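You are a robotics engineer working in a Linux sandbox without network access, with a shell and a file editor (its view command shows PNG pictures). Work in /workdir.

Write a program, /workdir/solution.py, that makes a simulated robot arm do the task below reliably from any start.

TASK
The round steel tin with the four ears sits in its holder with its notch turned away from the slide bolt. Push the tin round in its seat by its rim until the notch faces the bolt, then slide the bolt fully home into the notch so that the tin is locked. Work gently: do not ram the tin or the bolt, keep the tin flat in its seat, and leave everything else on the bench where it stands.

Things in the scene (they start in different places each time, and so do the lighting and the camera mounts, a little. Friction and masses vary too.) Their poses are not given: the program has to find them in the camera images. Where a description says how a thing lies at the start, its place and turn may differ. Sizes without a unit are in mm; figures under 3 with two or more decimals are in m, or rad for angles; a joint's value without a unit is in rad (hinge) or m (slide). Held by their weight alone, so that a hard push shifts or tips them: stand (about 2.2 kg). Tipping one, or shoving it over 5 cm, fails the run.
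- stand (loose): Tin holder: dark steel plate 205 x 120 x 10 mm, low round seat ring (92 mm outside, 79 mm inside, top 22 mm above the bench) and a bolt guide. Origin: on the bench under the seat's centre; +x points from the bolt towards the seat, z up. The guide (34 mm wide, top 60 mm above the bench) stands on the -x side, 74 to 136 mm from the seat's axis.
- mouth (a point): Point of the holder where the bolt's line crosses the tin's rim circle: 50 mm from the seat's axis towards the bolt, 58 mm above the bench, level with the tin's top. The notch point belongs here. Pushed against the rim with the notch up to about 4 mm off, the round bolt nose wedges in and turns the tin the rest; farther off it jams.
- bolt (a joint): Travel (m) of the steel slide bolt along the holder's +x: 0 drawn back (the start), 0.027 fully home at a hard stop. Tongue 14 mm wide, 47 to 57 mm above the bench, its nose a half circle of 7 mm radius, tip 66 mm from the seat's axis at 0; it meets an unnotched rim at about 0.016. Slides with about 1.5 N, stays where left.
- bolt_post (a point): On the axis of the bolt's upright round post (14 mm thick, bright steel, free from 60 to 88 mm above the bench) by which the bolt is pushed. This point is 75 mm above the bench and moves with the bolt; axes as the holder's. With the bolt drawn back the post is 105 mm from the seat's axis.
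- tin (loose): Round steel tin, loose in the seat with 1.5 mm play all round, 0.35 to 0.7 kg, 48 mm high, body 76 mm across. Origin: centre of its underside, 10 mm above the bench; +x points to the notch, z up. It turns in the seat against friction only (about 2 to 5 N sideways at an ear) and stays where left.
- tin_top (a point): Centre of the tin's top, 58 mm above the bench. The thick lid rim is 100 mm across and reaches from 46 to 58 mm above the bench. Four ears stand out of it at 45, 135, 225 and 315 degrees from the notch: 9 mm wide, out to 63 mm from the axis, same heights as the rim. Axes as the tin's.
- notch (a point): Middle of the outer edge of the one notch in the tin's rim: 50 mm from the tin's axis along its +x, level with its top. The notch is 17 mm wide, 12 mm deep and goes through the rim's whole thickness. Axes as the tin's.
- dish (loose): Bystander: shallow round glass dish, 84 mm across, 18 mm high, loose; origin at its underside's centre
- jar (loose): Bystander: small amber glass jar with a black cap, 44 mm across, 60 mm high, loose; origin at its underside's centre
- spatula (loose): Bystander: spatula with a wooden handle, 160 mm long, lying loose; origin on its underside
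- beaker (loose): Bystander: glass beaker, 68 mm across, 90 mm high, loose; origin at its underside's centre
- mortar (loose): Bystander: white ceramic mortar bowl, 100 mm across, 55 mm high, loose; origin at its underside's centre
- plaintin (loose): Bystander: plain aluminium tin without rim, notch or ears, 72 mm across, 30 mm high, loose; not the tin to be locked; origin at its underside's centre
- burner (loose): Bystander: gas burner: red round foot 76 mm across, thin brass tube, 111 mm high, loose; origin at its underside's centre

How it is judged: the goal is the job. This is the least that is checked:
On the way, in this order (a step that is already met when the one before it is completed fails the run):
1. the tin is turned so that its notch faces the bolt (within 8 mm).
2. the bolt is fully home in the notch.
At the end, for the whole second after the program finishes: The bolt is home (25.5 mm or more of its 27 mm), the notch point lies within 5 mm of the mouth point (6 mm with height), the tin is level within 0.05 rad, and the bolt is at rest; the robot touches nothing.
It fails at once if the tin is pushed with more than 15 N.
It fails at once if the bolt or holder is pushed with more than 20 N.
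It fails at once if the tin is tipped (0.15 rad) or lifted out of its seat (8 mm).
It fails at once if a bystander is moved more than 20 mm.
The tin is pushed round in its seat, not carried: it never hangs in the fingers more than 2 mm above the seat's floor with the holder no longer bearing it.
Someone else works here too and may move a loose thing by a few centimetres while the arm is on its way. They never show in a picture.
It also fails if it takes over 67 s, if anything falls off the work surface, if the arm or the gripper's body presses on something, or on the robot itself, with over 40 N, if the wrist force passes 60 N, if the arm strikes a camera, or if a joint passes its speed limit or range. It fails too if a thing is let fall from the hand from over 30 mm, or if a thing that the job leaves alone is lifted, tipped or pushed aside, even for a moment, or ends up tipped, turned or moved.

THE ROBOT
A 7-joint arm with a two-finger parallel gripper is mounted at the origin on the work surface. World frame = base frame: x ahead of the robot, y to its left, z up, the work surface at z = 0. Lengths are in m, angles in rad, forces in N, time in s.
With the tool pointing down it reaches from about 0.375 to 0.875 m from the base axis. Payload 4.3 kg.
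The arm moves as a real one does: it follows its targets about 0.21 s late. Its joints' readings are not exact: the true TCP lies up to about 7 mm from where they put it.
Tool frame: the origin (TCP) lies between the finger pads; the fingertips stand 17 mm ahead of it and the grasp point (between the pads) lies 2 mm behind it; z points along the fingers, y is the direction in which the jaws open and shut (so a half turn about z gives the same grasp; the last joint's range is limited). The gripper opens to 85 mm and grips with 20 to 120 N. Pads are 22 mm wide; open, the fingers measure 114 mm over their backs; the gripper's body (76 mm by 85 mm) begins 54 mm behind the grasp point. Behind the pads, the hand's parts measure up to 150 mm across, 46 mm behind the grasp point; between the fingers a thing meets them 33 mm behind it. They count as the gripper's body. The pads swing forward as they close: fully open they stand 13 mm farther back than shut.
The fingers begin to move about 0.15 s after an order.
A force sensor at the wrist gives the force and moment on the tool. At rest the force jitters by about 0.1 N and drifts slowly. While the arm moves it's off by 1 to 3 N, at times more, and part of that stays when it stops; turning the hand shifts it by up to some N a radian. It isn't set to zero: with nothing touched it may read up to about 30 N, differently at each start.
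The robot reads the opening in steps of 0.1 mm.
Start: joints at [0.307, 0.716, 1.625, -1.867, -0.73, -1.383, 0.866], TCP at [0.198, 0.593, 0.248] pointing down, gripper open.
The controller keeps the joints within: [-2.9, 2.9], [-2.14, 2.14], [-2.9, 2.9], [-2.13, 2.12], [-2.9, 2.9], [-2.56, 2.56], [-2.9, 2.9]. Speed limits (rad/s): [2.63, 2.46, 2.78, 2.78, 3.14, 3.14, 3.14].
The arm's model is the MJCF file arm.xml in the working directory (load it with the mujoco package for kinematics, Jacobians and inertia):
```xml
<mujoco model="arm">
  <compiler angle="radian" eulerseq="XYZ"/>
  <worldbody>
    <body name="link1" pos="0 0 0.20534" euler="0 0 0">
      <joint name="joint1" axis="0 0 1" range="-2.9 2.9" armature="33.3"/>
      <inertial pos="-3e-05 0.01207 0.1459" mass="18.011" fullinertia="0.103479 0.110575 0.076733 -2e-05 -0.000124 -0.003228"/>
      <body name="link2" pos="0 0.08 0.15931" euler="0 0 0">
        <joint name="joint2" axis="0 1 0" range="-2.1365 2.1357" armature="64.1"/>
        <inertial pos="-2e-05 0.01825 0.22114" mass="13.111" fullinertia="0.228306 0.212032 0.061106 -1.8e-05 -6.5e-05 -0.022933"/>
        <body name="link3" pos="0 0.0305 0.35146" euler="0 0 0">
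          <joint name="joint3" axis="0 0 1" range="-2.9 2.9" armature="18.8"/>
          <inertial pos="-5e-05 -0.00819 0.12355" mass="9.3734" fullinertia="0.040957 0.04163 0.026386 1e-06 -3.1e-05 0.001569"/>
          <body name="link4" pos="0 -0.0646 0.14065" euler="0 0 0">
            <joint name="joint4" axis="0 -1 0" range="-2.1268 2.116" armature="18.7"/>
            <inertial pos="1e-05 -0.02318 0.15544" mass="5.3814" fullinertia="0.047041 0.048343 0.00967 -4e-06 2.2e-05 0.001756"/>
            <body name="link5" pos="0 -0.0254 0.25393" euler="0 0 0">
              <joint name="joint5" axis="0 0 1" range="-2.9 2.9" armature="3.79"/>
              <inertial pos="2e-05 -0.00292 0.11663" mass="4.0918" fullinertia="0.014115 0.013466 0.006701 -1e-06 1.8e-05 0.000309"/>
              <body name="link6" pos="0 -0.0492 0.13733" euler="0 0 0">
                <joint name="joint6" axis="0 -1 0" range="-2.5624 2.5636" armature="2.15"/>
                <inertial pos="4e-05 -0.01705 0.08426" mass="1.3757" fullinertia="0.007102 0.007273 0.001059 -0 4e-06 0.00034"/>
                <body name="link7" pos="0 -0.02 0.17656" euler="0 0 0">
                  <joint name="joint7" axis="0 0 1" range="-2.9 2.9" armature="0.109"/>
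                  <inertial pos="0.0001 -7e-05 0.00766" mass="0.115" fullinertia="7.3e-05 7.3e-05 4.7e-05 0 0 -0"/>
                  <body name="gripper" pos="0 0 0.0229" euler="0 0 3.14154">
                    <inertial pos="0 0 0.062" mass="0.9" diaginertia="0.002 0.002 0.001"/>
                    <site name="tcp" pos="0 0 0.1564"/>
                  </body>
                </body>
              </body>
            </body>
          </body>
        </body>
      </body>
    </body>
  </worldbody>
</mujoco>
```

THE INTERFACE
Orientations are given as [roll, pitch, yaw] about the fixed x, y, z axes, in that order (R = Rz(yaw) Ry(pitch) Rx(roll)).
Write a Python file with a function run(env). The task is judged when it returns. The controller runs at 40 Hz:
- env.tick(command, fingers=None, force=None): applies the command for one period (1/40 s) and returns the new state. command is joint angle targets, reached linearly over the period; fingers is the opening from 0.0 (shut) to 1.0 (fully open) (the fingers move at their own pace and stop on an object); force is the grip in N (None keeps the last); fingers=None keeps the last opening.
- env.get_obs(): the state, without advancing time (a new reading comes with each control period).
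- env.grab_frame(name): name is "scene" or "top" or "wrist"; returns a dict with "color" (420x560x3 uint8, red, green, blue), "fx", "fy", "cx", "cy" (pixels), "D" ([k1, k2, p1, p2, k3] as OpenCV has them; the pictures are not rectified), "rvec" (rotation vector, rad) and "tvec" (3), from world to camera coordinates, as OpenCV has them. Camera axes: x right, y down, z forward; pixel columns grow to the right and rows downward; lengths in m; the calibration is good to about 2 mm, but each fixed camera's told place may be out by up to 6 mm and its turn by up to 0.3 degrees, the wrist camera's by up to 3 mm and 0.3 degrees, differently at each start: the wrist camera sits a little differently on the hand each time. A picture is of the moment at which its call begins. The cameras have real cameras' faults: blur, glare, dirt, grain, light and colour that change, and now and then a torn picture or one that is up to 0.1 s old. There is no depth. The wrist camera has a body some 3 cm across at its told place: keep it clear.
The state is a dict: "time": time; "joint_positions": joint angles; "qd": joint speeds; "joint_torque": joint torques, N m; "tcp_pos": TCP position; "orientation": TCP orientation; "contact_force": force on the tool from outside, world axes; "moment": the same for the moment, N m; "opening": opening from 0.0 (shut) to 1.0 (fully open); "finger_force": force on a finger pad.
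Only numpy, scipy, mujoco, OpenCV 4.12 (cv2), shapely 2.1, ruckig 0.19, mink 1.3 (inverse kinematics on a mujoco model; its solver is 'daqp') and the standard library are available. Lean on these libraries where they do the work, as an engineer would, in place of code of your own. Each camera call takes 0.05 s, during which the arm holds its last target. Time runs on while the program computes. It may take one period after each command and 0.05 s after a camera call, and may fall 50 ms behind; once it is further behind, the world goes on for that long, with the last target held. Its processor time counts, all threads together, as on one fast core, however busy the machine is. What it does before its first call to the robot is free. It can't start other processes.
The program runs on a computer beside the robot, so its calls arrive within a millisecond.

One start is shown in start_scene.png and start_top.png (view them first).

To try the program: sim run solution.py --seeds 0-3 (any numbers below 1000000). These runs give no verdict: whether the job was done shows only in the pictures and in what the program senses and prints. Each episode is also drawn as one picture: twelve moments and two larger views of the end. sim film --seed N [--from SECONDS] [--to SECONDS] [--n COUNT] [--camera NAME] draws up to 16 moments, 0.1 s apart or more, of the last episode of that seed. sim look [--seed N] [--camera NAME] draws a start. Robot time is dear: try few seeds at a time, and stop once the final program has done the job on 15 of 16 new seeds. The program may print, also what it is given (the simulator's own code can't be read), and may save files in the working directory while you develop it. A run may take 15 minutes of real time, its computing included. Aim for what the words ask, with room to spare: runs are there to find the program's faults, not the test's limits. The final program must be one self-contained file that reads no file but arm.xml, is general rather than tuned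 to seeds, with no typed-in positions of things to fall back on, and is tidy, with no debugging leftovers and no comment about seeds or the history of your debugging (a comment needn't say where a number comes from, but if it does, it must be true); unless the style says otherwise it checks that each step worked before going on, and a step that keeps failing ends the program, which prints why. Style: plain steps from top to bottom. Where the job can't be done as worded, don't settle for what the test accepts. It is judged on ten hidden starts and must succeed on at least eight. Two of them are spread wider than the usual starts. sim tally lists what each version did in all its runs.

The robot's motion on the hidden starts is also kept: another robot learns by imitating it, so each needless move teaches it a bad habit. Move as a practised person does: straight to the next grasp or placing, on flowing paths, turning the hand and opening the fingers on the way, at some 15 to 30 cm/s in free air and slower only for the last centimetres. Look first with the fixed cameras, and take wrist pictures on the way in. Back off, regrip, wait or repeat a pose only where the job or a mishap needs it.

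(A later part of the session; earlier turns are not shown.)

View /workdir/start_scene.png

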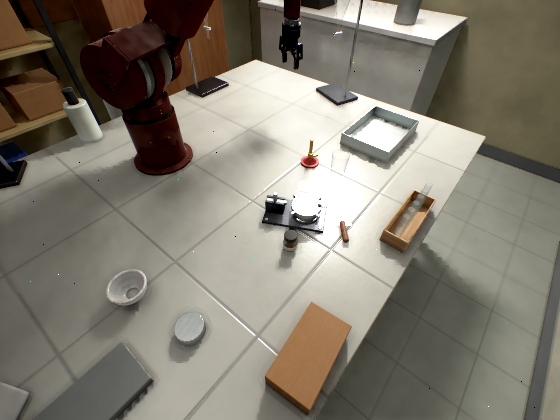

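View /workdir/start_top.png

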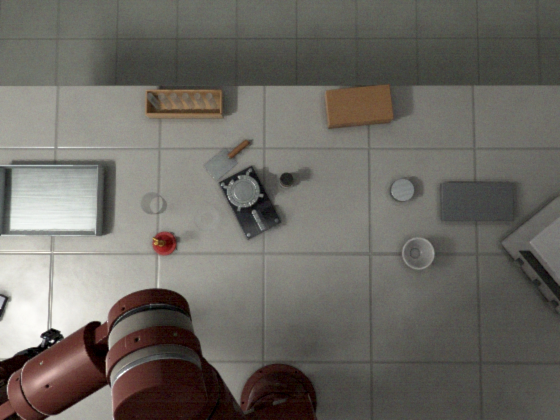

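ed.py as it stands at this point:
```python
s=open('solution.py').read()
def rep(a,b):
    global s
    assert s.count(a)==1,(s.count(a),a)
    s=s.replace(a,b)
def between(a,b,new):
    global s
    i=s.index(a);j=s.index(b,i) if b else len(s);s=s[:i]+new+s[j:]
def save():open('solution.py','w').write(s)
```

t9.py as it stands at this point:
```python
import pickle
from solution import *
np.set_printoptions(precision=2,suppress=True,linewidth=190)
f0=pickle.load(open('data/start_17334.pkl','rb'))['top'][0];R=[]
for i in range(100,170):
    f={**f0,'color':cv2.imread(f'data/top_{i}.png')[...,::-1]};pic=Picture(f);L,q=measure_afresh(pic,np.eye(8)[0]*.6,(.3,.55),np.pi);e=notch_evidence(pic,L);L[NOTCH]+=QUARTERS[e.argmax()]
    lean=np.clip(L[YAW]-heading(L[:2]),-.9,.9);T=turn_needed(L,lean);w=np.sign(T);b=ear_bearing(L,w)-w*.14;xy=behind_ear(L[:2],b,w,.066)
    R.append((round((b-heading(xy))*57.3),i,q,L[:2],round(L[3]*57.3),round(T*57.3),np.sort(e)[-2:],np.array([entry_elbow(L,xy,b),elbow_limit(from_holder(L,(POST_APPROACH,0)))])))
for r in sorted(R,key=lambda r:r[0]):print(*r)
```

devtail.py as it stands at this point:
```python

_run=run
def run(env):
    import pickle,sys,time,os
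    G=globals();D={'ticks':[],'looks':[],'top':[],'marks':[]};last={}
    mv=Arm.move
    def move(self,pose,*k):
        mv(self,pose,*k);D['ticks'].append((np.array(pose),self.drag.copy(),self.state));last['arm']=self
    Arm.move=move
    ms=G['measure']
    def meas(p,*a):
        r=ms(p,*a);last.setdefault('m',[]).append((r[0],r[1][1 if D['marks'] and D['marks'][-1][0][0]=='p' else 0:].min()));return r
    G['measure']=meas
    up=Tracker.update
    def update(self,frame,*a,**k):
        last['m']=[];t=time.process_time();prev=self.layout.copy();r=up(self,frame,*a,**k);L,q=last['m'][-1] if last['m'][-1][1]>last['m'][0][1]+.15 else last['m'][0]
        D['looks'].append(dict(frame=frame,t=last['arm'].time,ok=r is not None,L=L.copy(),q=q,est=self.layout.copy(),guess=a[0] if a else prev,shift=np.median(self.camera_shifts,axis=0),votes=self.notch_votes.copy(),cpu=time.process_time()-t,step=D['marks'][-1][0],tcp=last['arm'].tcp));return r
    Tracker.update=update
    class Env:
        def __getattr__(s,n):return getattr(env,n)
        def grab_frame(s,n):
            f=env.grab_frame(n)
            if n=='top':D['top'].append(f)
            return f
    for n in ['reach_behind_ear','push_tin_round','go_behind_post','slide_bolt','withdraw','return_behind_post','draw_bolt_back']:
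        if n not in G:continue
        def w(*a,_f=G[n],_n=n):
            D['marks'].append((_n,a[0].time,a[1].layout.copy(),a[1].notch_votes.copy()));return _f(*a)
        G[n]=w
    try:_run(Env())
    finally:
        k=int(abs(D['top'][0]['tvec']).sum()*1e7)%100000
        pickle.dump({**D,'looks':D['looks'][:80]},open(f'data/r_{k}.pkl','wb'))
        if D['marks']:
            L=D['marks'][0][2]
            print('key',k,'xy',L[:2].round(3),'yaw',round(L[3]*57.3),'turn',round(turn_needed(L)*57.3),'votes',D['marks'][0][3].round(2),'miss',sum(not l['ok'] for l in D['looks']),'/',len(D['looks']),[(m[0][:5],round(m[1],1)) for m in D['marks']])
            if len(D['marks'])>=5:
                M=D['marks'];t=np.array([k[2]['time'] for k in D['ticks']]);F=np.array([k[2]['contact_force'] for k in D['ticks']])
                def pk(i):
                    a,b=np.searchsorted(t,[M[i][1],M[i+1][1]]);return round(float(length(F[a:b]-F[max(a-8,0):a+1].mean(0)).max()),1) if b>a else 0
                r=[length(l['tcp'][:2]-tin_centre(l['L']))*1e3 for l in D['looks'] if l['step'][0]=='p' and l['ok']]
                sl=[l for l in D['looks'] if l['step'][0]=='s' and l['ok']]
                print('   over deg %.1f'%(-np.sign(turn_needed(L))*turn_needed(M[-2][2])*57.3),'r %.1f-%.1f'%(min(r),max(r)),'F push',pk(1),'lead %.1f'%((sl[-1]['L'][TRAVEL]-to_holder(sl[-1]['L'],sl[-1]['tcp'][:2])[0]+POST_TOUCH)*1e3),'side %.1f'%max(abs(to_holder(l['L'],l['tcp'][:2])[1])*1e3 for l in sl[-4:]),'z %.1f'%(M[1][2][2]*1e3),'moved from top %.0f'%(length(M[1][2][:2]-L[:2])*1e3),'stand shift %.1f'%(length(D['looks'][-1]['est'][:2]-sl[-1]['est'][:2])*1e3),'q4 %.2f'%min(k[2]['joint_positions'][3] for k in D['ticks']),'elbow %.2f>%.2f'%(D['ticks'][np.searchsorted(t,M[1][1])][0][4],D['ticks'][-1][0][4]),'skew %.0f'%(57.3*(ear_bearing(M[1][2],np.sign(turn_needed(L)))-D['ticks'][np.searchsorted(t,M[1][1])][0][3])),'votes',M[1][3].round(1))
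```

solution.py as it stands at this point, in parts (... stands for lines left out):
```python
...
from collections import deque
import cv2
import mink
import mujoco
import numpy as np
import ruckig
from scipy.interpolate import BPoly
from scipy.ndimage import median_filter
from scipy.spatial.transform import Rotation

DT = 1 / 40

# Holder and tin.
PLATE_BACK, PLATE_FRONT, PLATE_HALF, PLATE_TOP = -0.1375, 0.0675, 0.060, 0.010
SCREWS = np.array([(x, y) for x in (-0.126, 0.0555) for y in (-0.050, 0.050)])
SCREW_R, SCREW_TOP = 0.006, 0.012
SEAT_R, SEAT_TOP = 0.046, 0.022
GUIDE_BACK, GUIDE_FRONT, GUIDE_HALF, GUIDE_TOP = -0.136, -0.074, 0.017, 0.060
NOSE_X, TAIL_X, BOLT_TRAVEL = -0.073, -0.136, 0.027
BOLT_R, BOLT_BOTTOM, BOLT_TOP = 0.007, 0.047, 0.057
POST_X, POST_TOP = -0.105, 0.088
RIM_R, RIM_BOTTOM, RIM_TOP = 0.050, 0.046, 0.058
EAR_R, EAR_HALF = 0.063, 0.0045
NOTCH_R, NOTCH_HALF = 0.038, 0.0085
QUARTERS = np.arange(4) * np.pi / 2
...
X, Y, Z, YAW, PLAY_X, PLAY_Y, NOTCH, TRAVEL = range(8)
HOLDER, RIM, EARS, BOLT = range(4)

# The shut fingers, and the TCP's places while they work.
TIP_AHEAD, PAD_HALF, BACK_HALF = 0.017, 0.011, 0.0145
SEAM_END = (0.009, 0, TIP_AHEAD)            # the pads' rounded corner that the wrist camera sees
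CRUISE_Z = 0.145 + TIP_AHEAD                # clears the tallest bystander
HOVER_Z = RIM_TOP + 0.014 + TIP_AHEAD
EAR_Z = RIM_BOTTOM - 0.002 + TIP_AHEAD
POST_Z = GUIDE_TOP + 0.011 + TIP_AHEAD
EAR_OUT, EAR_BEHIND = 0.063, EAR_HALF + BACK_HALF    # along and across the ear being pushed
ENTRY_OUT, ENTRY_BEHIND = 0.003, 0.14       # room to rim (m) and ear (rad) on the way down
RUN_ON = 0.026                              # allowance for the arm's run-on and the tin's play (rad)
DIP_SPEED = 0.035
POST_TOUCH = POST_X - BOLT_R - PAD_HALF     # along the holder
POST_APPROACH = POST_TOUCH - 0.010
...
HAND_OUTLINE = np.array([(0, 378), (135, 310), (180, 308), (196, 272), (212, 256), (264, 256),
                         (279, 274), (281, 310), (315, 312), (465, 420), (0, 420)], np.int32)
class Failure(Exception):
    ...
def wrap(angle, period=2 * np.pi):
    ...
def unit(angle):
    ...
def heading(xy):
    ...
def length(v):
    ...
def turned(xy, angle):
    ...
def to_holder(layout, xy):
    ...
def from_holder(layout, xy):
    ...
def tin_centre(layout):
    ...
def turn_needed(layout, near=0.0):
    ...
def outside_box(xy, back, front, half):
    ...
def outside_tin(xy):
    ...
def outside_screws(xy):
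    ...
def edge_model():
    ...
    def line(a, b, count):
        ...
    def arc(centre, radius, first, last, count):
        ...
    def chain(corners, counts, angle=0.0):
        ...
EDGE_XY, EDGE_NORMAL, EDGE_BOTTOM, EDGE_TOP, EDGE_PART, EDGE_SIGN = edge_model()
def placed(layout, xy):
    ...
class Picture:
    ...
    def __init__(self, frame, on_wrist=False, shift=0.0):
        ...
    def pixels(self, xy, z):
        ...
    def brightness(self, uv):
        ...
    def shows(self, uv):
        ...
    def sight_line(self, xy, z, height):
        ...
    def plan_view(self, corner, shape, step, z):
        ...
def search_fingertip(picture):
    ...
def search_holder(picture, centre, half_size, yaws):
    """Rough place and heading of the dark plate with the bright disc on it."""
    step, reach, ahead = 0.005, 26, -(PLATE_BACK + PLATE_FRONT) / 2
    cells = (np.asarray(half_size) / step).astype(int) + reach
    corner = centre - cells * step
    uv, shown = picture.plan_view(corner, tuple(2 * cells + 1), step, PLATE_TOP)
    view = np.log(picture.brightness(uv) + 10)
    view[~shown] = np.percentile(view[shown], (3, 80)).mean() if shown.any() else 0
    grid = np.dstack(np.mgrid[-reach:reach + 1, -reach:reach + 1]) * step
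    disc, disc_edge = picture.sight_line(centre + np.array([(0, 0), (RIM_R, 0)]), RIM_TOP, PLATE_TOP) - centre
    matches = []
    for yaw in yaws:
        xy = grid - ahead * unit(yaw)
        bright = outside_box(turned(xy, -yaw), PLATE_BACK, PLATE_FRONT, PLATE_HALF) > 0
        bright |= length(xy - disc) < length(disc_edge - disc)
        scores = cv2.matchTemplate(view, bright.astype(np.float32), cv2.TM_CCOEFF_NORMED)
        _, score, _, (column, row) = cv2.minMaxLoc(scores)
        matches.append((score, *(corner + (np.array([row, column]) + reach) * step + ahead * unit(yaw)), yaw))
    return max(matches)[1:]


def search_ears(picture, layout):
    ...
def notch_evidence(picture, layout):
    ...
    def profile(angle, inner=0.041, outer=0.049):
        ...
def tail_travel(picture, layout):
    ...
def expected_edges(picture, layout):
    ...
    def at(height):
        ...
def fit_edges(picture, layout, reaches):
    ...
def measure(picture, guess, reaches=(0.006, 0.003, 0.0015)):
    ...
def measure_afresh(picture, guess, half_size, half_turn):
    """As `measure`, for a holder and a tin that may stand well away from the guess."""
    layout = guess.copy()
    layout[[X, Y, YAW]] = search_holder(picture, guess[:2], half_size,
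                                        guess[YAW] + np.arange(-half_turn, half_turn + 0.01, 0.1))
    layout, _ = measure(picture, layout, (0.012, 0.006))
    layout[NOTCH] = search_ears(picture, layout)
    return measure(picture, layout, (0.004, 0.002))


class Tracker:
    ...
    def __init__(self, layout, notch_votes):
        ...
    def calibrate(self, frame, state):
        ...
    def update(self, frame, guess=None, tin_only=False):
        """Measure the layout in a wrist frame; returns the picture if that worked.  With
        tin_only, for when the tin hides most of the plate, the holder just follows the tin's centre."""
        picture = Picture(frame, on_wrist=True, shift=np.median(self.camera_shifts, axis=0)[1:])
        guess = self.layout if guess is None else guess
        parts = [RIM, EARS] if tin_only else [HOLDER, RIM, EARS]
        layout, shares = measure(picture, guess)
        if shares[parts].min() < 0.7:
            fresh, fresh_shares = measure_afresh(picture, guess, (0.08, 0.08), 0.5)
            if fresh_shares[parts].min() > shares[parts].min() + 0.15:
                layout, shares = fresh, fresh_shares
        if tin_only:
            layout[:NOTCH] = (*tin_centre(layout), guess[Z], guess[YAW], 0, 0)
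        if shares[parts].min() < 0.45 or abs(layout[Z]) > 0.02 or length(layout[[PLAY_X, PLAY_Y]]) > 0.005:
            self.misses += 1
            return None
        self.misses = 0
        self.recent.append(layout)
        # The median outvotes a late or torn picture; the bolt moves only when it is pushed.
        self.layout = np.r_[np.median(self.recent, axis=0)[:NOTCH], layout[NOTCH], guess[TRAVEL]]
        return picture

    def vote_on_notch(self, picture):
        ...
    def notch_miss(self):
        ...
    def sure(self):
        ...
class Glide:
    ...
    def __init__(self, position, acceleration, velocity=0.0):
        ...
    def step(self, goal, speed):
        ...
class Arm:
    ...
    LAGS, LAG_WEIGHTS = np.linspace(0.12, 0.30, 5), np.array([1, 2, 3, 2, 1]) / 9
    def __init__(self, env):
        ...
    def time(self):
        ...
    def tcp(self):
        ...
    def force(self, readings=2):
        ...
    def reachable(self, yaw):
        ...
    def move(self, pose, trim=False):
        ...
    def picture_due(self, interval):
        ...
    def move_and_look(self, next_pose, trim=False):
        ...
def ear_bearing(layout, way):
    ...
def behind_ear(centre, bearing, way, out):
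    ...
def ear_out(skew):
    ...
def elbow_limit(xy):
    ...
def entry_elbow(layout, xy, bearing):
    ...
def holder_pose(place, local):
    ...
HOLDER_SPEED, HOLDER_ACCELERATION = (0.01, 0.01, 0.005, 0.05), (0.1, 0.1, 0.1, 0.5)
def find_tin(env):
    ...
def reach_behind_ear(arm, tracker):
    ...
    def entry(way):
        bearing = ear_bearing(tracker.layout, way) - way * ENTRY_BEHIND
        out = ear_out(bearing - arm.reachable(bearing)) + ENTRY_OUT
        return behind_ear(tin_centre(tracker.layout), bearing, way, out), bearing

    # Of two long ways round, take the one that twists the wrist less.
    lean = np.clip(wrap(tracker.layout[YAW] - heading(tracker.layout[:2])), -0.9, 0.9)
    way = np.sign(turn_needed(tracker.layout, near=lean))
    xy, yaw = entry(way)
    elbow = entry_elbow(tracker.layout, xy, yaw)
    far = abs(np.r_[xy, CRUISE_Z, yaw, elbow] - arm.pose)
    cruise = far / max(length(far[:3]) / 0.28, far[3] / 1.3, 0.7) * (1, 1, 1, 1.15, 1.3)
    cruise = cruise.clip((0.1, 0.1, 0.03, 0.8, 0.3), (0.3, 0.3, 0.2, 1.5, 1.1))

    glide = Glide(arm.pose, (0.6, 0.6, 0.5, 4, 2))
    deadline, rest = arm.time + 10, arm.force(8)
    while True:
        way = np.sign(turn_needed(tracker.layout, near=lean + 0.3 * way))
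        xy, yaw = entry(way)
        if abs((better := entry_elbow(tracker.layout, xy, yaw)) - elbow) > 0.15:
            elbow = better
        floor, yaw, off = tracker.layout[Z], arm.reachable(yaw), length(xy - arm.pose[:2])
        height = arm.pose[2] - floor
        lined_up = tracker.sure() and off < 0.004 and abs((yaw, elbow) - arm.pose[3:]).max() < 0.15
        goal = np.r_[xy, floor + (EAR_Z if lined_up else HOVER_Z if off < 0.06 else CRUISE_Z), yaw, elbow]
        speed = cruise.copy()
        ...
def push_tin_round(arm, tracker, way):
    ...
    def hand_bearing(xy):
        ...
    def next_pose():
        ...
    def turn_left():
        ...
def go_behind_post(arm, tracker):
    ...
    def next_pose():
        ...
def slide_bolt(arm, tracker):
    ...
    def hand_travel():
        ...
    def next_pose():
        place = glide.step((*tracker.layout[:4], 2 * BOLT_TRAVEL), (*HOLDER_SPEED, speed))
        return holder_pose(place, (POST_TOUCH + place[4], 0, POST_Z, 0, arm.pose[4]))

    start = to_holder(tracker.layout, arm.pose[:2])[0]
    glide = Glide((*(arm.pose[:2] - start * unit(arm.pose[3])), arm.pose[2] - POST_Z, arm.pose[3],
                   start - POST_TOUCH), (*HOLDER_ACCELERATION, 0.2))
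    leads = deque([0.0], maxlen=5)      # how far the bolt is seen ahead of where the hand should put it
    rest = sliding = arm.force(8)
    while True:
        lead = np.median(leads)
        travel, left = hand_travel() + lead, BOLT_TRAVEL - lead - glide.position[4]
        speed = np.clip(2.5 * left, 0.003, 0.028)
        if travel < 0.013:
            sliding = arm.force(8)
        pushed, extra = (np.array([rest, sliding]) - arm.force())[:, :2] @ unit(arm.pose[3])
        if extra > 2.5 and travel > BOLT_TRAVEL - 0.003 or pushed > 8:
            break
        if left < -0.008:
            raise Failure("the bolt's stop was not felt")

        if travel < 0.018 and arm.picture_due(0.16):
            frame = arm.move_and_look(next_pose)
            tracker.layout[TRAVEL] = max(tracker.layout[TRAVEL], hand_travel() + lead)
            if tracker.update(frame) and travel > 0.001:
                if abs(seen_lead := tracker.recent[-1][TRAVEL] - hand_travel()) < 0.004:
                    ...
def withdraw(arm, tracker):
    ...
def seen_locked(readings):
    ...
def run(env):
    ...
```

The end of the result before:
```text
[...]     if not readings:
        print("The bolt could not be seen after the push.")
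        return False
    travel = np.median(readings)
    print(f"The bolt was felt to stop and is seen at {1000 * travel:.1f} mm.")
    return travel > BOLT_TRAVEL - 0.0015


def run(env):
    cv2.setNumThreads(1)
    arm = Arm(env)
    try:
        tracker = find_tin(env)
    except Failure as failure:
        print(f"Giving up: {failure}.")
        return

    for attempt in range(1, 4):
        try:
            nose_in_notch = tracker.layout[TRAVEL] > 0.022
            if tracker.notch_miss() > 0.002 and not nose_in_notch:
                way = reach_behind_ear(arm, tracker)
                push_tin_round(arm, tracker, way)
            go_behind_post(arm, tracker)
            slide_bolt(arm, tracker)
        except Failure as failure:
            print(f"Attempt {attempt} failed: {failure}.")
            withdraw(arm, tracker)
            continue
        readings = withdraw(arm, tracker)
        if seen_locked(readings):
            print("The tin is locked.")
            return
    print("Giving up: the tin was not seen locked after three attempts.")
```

```bash
cd /workdir; python show.py 5371 "[0,2,3,4,5,6,7,9,12,36,38,40]" 2>&1| sed -n '1,16p;36,46p'
```

View /workdir/m0.png

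```text
top [ 535.2 -111.6    0.    23.4    0.2    0.4  -41.6    0. ] shift [905.5   0.8   1.3   0. ]
2.52 reach 0 q0.40 [ 541.4 -120.2   -3.1   23.4    0.5    0.3  -40.6    0. ] turn -115.9 cpu 20 tcp [ 54.6 261. ] r 266.5 [ 1.2 -0.5 -0.5 -0.5]
2.73 reach 1 q0.56 [ 540.1 -119.3   -2.3   23.7    0.5    0.   -41.     0. ] turn -115.5 cpu 19 tcp [ 51.9 203.8] r 210.4 [ 1.2 -0.5 -0.5 -0.5]
2.92 reach 1 q0.83 [ 538.6 -119.    -0.8   23.7    0.5    0.6  -41.6    0.5] turn -114.4 cpu 4 tcp [ 63.  149.6] r 161.7 [ 1.2 -0.6 -0.7 -0.5]
3.12 reach 1 q0.93 [ 537.6 -119.3   -1.    23.4    0.7    0.6  -41.5   -0.3] turn -114.8 cpu 4 tcp [70.6 95.1] r 117.7 [ 1.2 -0.8 -0.7 -0.5]
3.33 reach 1 q0.94 [506.9 -94.2  -0.8  23.2   0.9   0.5 -41.2   0. ] turn -115.5 cpu 20 tcp [95.2  9. ] r 94.6 [ 1.3 -0.9 -0.9 -0.7]
3.52 reach 0 q0.06 [ 539.  -119.2   -3.4   25.6    0.4   -0.   -46.2    0. ] turn -108.4 cpu 16 tcp [72.4 10.6] r 72.9 [ 1.7 -1.  -1.  -0.9]
3.73 reach 0 q0.08 [ 538.6 -120.9   -3.8   24.5    0.1    0.1  -47.3    0. ] turn -108.2 cpu 16 tcp [72.4  6.3] r 72.6 [ 1.7 -1.  -1.  -0.9]
3.92 reach 0 q0.09 [ 538.3 -120.2   -3.3   25.1    0.2   -0.5  -47.4    0. ] turn -108.1 cpu 16 tcp [69.7  6.6] r 70.1 [ 1.7 -1.  -1.  -0.9]
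4.12 reach 0 q0.08 [ 537.3 -120.3    0.6   25.3   -0.    -0.3  -47.8    0. ] turn -107.2 cpu 16 tcp [71.4  4.6] r 71.8 [ 1.7 -1.  -1.  -0.9]
4.33 reach 0 q0.14 [ 537.5 -120.8   -0.3   24.7    0.     0.1  -47.7    0. ] turn -107.5 cpu 20 tcp [71.3  5.2] r 71.4 [ 1.7 -1.  -1.  -0.9]
4.53 reach 0 q0.10 [ 537.4 -120.5    0.    25.    -0.1   -0.2  -48.     0. ] turn -107.1 cpu 19 tcp [71.   4.4] r 71.4 [ 1.7 -1.  -1.  -0.9]
4.72 reach 0 q0.12 [ 539.5 -120.9   -4.    25.5    0.1    0.   -46.3    0. ] turn -108.2 cpu 16 tcp [69.4  5. ] r 69.5 [ 1.7 -1.  -1.  -0.9]
4.92 reach 0 q0.12 [ 537.5 -121.1    0.1   24.6    0.     0.2  -47.6    0. ] turn -107.6 cpu 16 tcp [71.1  5.5] r 71.2 [ 1.7 -1.  -1.  -0.9]
5.12 reach 0 q0.11 [ 537.8 -120.9   -0.2   25.1   -0.2    0.2  -47.5    0. ] turn -107.1 cpu 16 tcp [70.7  4.9] r 70.9 [ 1.7 -1.  -1.  -0.9]
5.33 reach 0 q0.12 [ 537.7 -120.9   -0.1   25.2   -0.2    0.1  -47.9    0. ] turn -106.6 cpu 16 tcp [70.8  4.8] r 71.1 [ 1.7 -1.  -1.  -0.9]
9.32 reach 0 q0.15 [ 537.6 -121.    -0.7   24.9   -0.2    0.1  -48.     0. ] turn -106.9 cpu 16 tcp [70.4  5.6] r 70.8 [ 1.7 -1.  -1.  -0.9]
9.53 reach 0 q0.13 [ 537.5 -121.1   -0.6   24.7   -0.1    0.   -48.     0. ] turn -107.2 cpu 20 tcp [70.5  5.8] r 70.8 [ 1.7 -1.  -1.  -0.9]
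9.72 reach 0 q0.09 [ 538.  -120.8   -1.8   24.8   -0.1    0.   -47.2    0. ] turn -107.9 cpu 16 tcp [70.   5.6] r 70.3 [ 1.7 -1.  -1.  -0.9]
9.93 reach 0 q0.13 [ 537.5 -120.8   -0.5   24.8   -0.     0.1  -47.7    0. ] turn -107.4 cpu 16 tcp [70.4  5.5] r 70.7 [ 1.7 -1.  -1.  -0.9]
10.62 withd 0 q0.06 [ 538.  -115.1    1.8   27.5    0.     0.2  -47.     0. ] turn -105.4 cpu 16 tcp [ 83.7 -10. ] r 84.2 
10.78 withd 0 q0.03 [ 539.4 -115.6    3.3   28.5    0.1    0.2  -44.9    0. ] turn -106.5 cpu 16 tcp [ 88.5 -11.4] r 89.0 
10.93 withd 0 q0.12 [ 537.8 -114.4    1.1   27.8   -0.3   -0.   -48.3    0. ] turn -103.8 cpu 16 tcp [ 91.1 -13.8] r 92.4 
11.12 reach 0 q0.10 [ 536.8 -118.5    5.7   24.8    0.1   -0.1  -47.     0. ] turn -108.4 cpu 16 tcp [94.7 -6.6] r 94.9 [ 1.7 -1.  -1.  -0.9]
11.32 reach 0 q0.05 [ 537.7 -119.7    2.3   25.     0.    -0.   -47.5    0. ] turn -107.5 cpu 20 tcp [93.4 -3.6] r 93.5 [ 1.7 -1.  -1.  -0.9]
11.53 reach 0 q0.06 [ 539.3 -118.6   -0.8   26.8    0.1   -0.2  -46.1    0. ] turn -107.4 cpu 16 tcp [79.6 -1.1] r 79.6 [ 1.7 -1.  -1.  -0.9]
11.72 reach 0 q0.10 [ 538.4 -120.7   -4.2   24.4    0.2   -0.1  -47.2    0. ] turn -108.5 cpu 16 tcp [72.1  5.5] r 72.2 [ 1.7 -1.  -1.  -0.9]
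```

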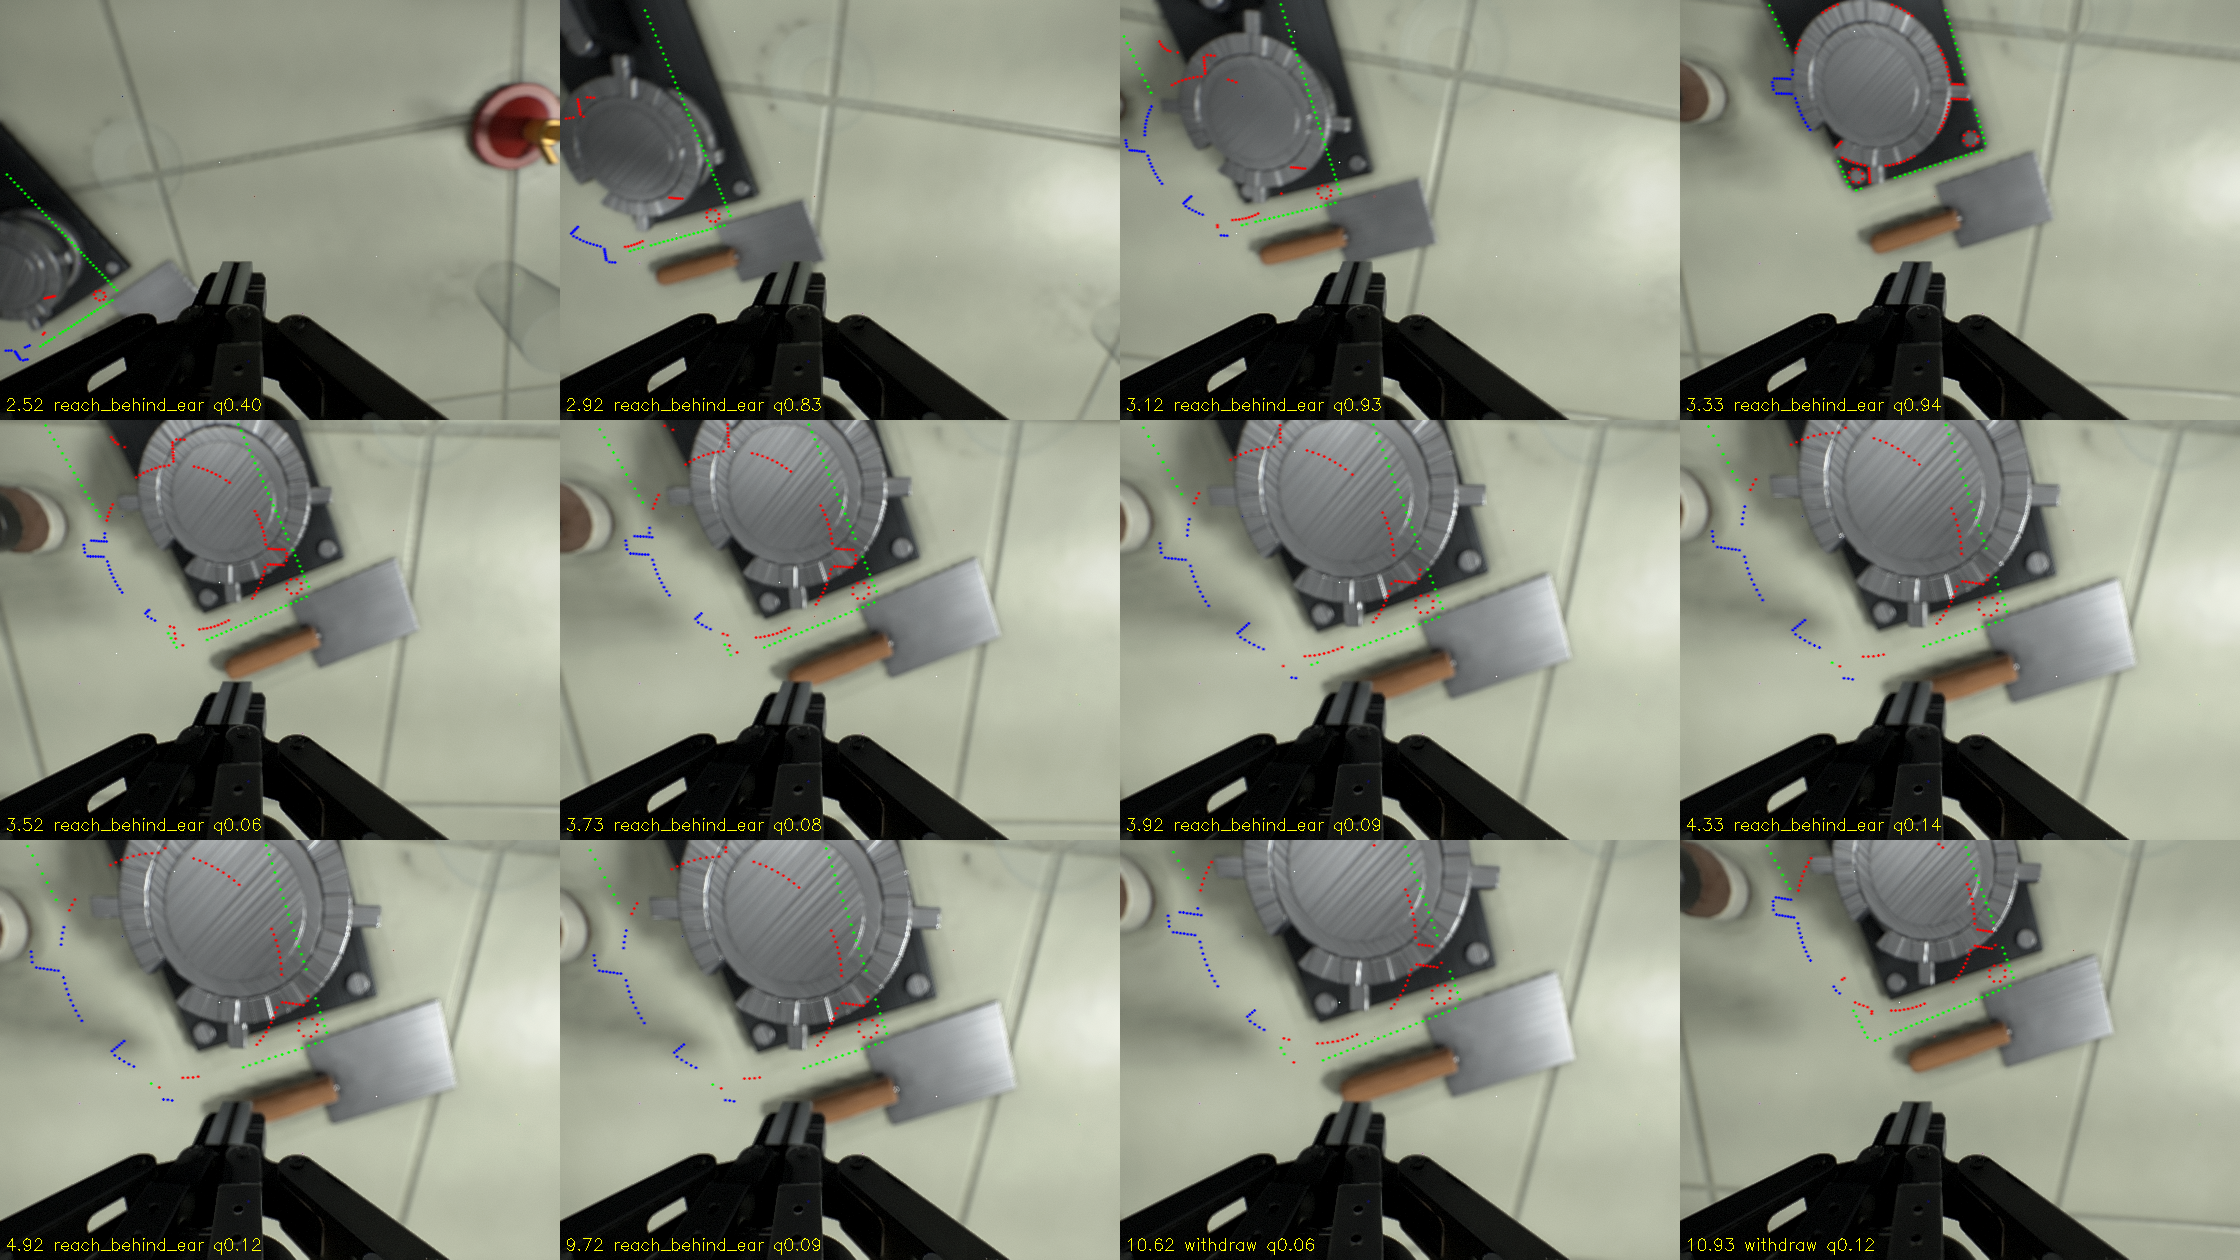

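```bash
cd /workdir; cat > t11.py <<'E'
import pickle,glob,os,time
from solution import *
from multiprocessing import Pool
cv2.setNumThreads(1)
def one(p):
    rng=np.random.default_rng(1);D=pickle.load(open(p,'rb'));R=[]
    for i,l in enumerate(D['looks'][:45]):
        L=l['L']
        if '5371' in p:
            if i<4:continue
            L=D['looks'][4]['L']
        elif not l['ok'] or l['step'][0]!='r' or '28073' in p:continue
        g=L.copy();g[:2]+=rng.uniform(.02,.06)*unit(rng.uniform(0,7));g[[YAW,NOTCH]]+=rng.uniform(-.3,.3);g[TRAVEL]=0
        t=time.process_time();M,s=measure_afresh(Picture(l['frame'],True,l['shift'][1:]),g,(.08,.08),.5)
        ok=length(M[:2]-L[:2])<.004 and abs(M[NOTCH]-L[NOTCH])<.05
        R.append(('5371' in p,l['tcp'][2]>.12,ok and s.min()>.45,not ok and s.min()>.45,time.process_time()-t))
    return R
fs=[p for p in glob.glob('data/r_*')]
R=np.array(sum(Pool(4).map(one,fs),[]))
for n,m in(('lost run',R[:,0]>0),('high',(R[:,0]==0)&(R[:,1]>0)),('low',(R[:,0]==0)&(R[:,1]==0))):print(n,m.sum(),R[m,2:].mean(0).round(3))
E
OMP_NUM_THREADS=1 python t11.py; python - <<'E'
from ed import *
between("    view = np.log(picture.brightness(uv) + 10)","    return max(matches)",'''    mask = shown.astype(np.float32)
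    view = np.log(picture.brightness(uv) / 100 + 0.1) * mask

    def summed(image, template):
        return cv2.matchTemplate(image, template.astype(np.float32), cv2.TM_CCORR)

    # Normalised correlation over the cells that show.
    grid = np.dstack(np.mgrid[-reach:reach + 1, -reach:reach + 1]) * step
    window = np.ones(grid.shape[:2])
    count = summed(mask, window) + 1
    mean = summed(view, window) / count
    scatter = (summed(view ** 2, window) - count * mean ** 2).clip(1)
    disc, disc_edge = picture.sight_line(centre + np.array([(0, 0), (RIM_R, 0)]), RIM_TOP, PLATE_TOP) - centre
    matches = []
    for yaw in yaws:
        xy = grid - ahead * unit(yaw)
        dark = outside_box(turned(xy, -yaw), PLATE_BACK, PLATE_FRONT, PLATE_HALF) < 0
        dark &= length(xy - disc) > length(disc_edge - disc)
        dark_count = summed(mask, dark)
        scores = ((dark_count * mean - summed(view, dark))
                  / np.sqrt(scatter * (dark_count * (1 - dark_count / count)).clip(50)))
        _, score, _, (column, row) = cv2.minMaxLoc(scores)
        matches.append((score, *(corner + (np.array([row, column]) + reach) * step + ahead * unit(yaw)), yaw))
''')
between("    layout[[X, Y, YAW]] = search_holder","    layout, _ = measure",'''    for size, turn in ((half_size, half_turn), ((0.03, 0.03), 0.2)):    # again with the tin's parallax right
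        yaws = layout[YAW] + np.arange(-turn, turn + 0.01, 0.1)
        layout[[X, Y, YAW]] = search_holder(picture, layout[:2], size, yaws)
''')
between("        if shares[parts].min() < 0.7:","        if tin_only:",'''        if shares[parts].min() < 0.7:
            last_seen = np.r_[self.recent[-1][:TRAVEL], guess[TRAVEL]] if self.recent else guess
            others = measure(picture, last_seen), measure_afresh(picture, guess, (0.08, 0.08), 0.5)
            other, other_shares = max(others, key=lambda result: result[1][parts].min())
            if other_shares[parts].min() > shares[parts].min() + 0.15:
                layout, shares = other, other_shares
''')
rep("        goal = np.r_[xy, floor + (EAR_Z if lined_up else HOVER_Z if off < 0.06 else CRUISE_Z), yaw, elbow]\n",'''        if off > 0.06:
            level = CRUISE_Z
        elif tracker.misses > 5:
            level = SEARCH_Z
        else:
            level = EAR_Z if lined_up else HOVER_Z
        goal = np.r_[xy, floor + level, yaw, elbow]
''')
rep("HOVER_Z = RIM","SEARCH_Z = 0.28                             # for a wide view if the holder is lost from sight\nHOVER_Z = RIM")
rep("SEAT_R, SEAT_TOP = 0.046, 0.022","SEAT_TOP = 0.022")
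rep("- hand_travel()) < 0.004","- hand_travel()) < 0.0025")
save()
d=open('devtail.py').read()
d=d.replace("L,q=last['m'][-1] if last['m'][-1][1]>last['m'][0][1]+.15 else last['m'][0]","L,q=[m for m in last['m'] if m[0] is self.recent[-1]][0] if r else max(last['m'],key=lambda m:m[1])")
d=d.replace("if len(D['marks'])>=5:","if any(m[0][0]=='s' for m in D['marks']):")
open('devtail.py','w').write(d)
E
OMP_NUM_THREADS=1 python t11.py; OMP_NUM_THREADS=1 python t9.py | tr -d '[]' | awk '{if($3<.9||$4<.9||$5<.75)print}END{print NR}'
```

```text
lost run 41 [0.22  0.    0.018]
high 123 [0.935 0.008 0.018]
low 108 [0.778 0.037 0.017]
lost run 41 [0.293 0.    0.029]
high 123 [0.919 0.024 0.03 ]
low 108 [0.75  0.037 0.029]
70
```

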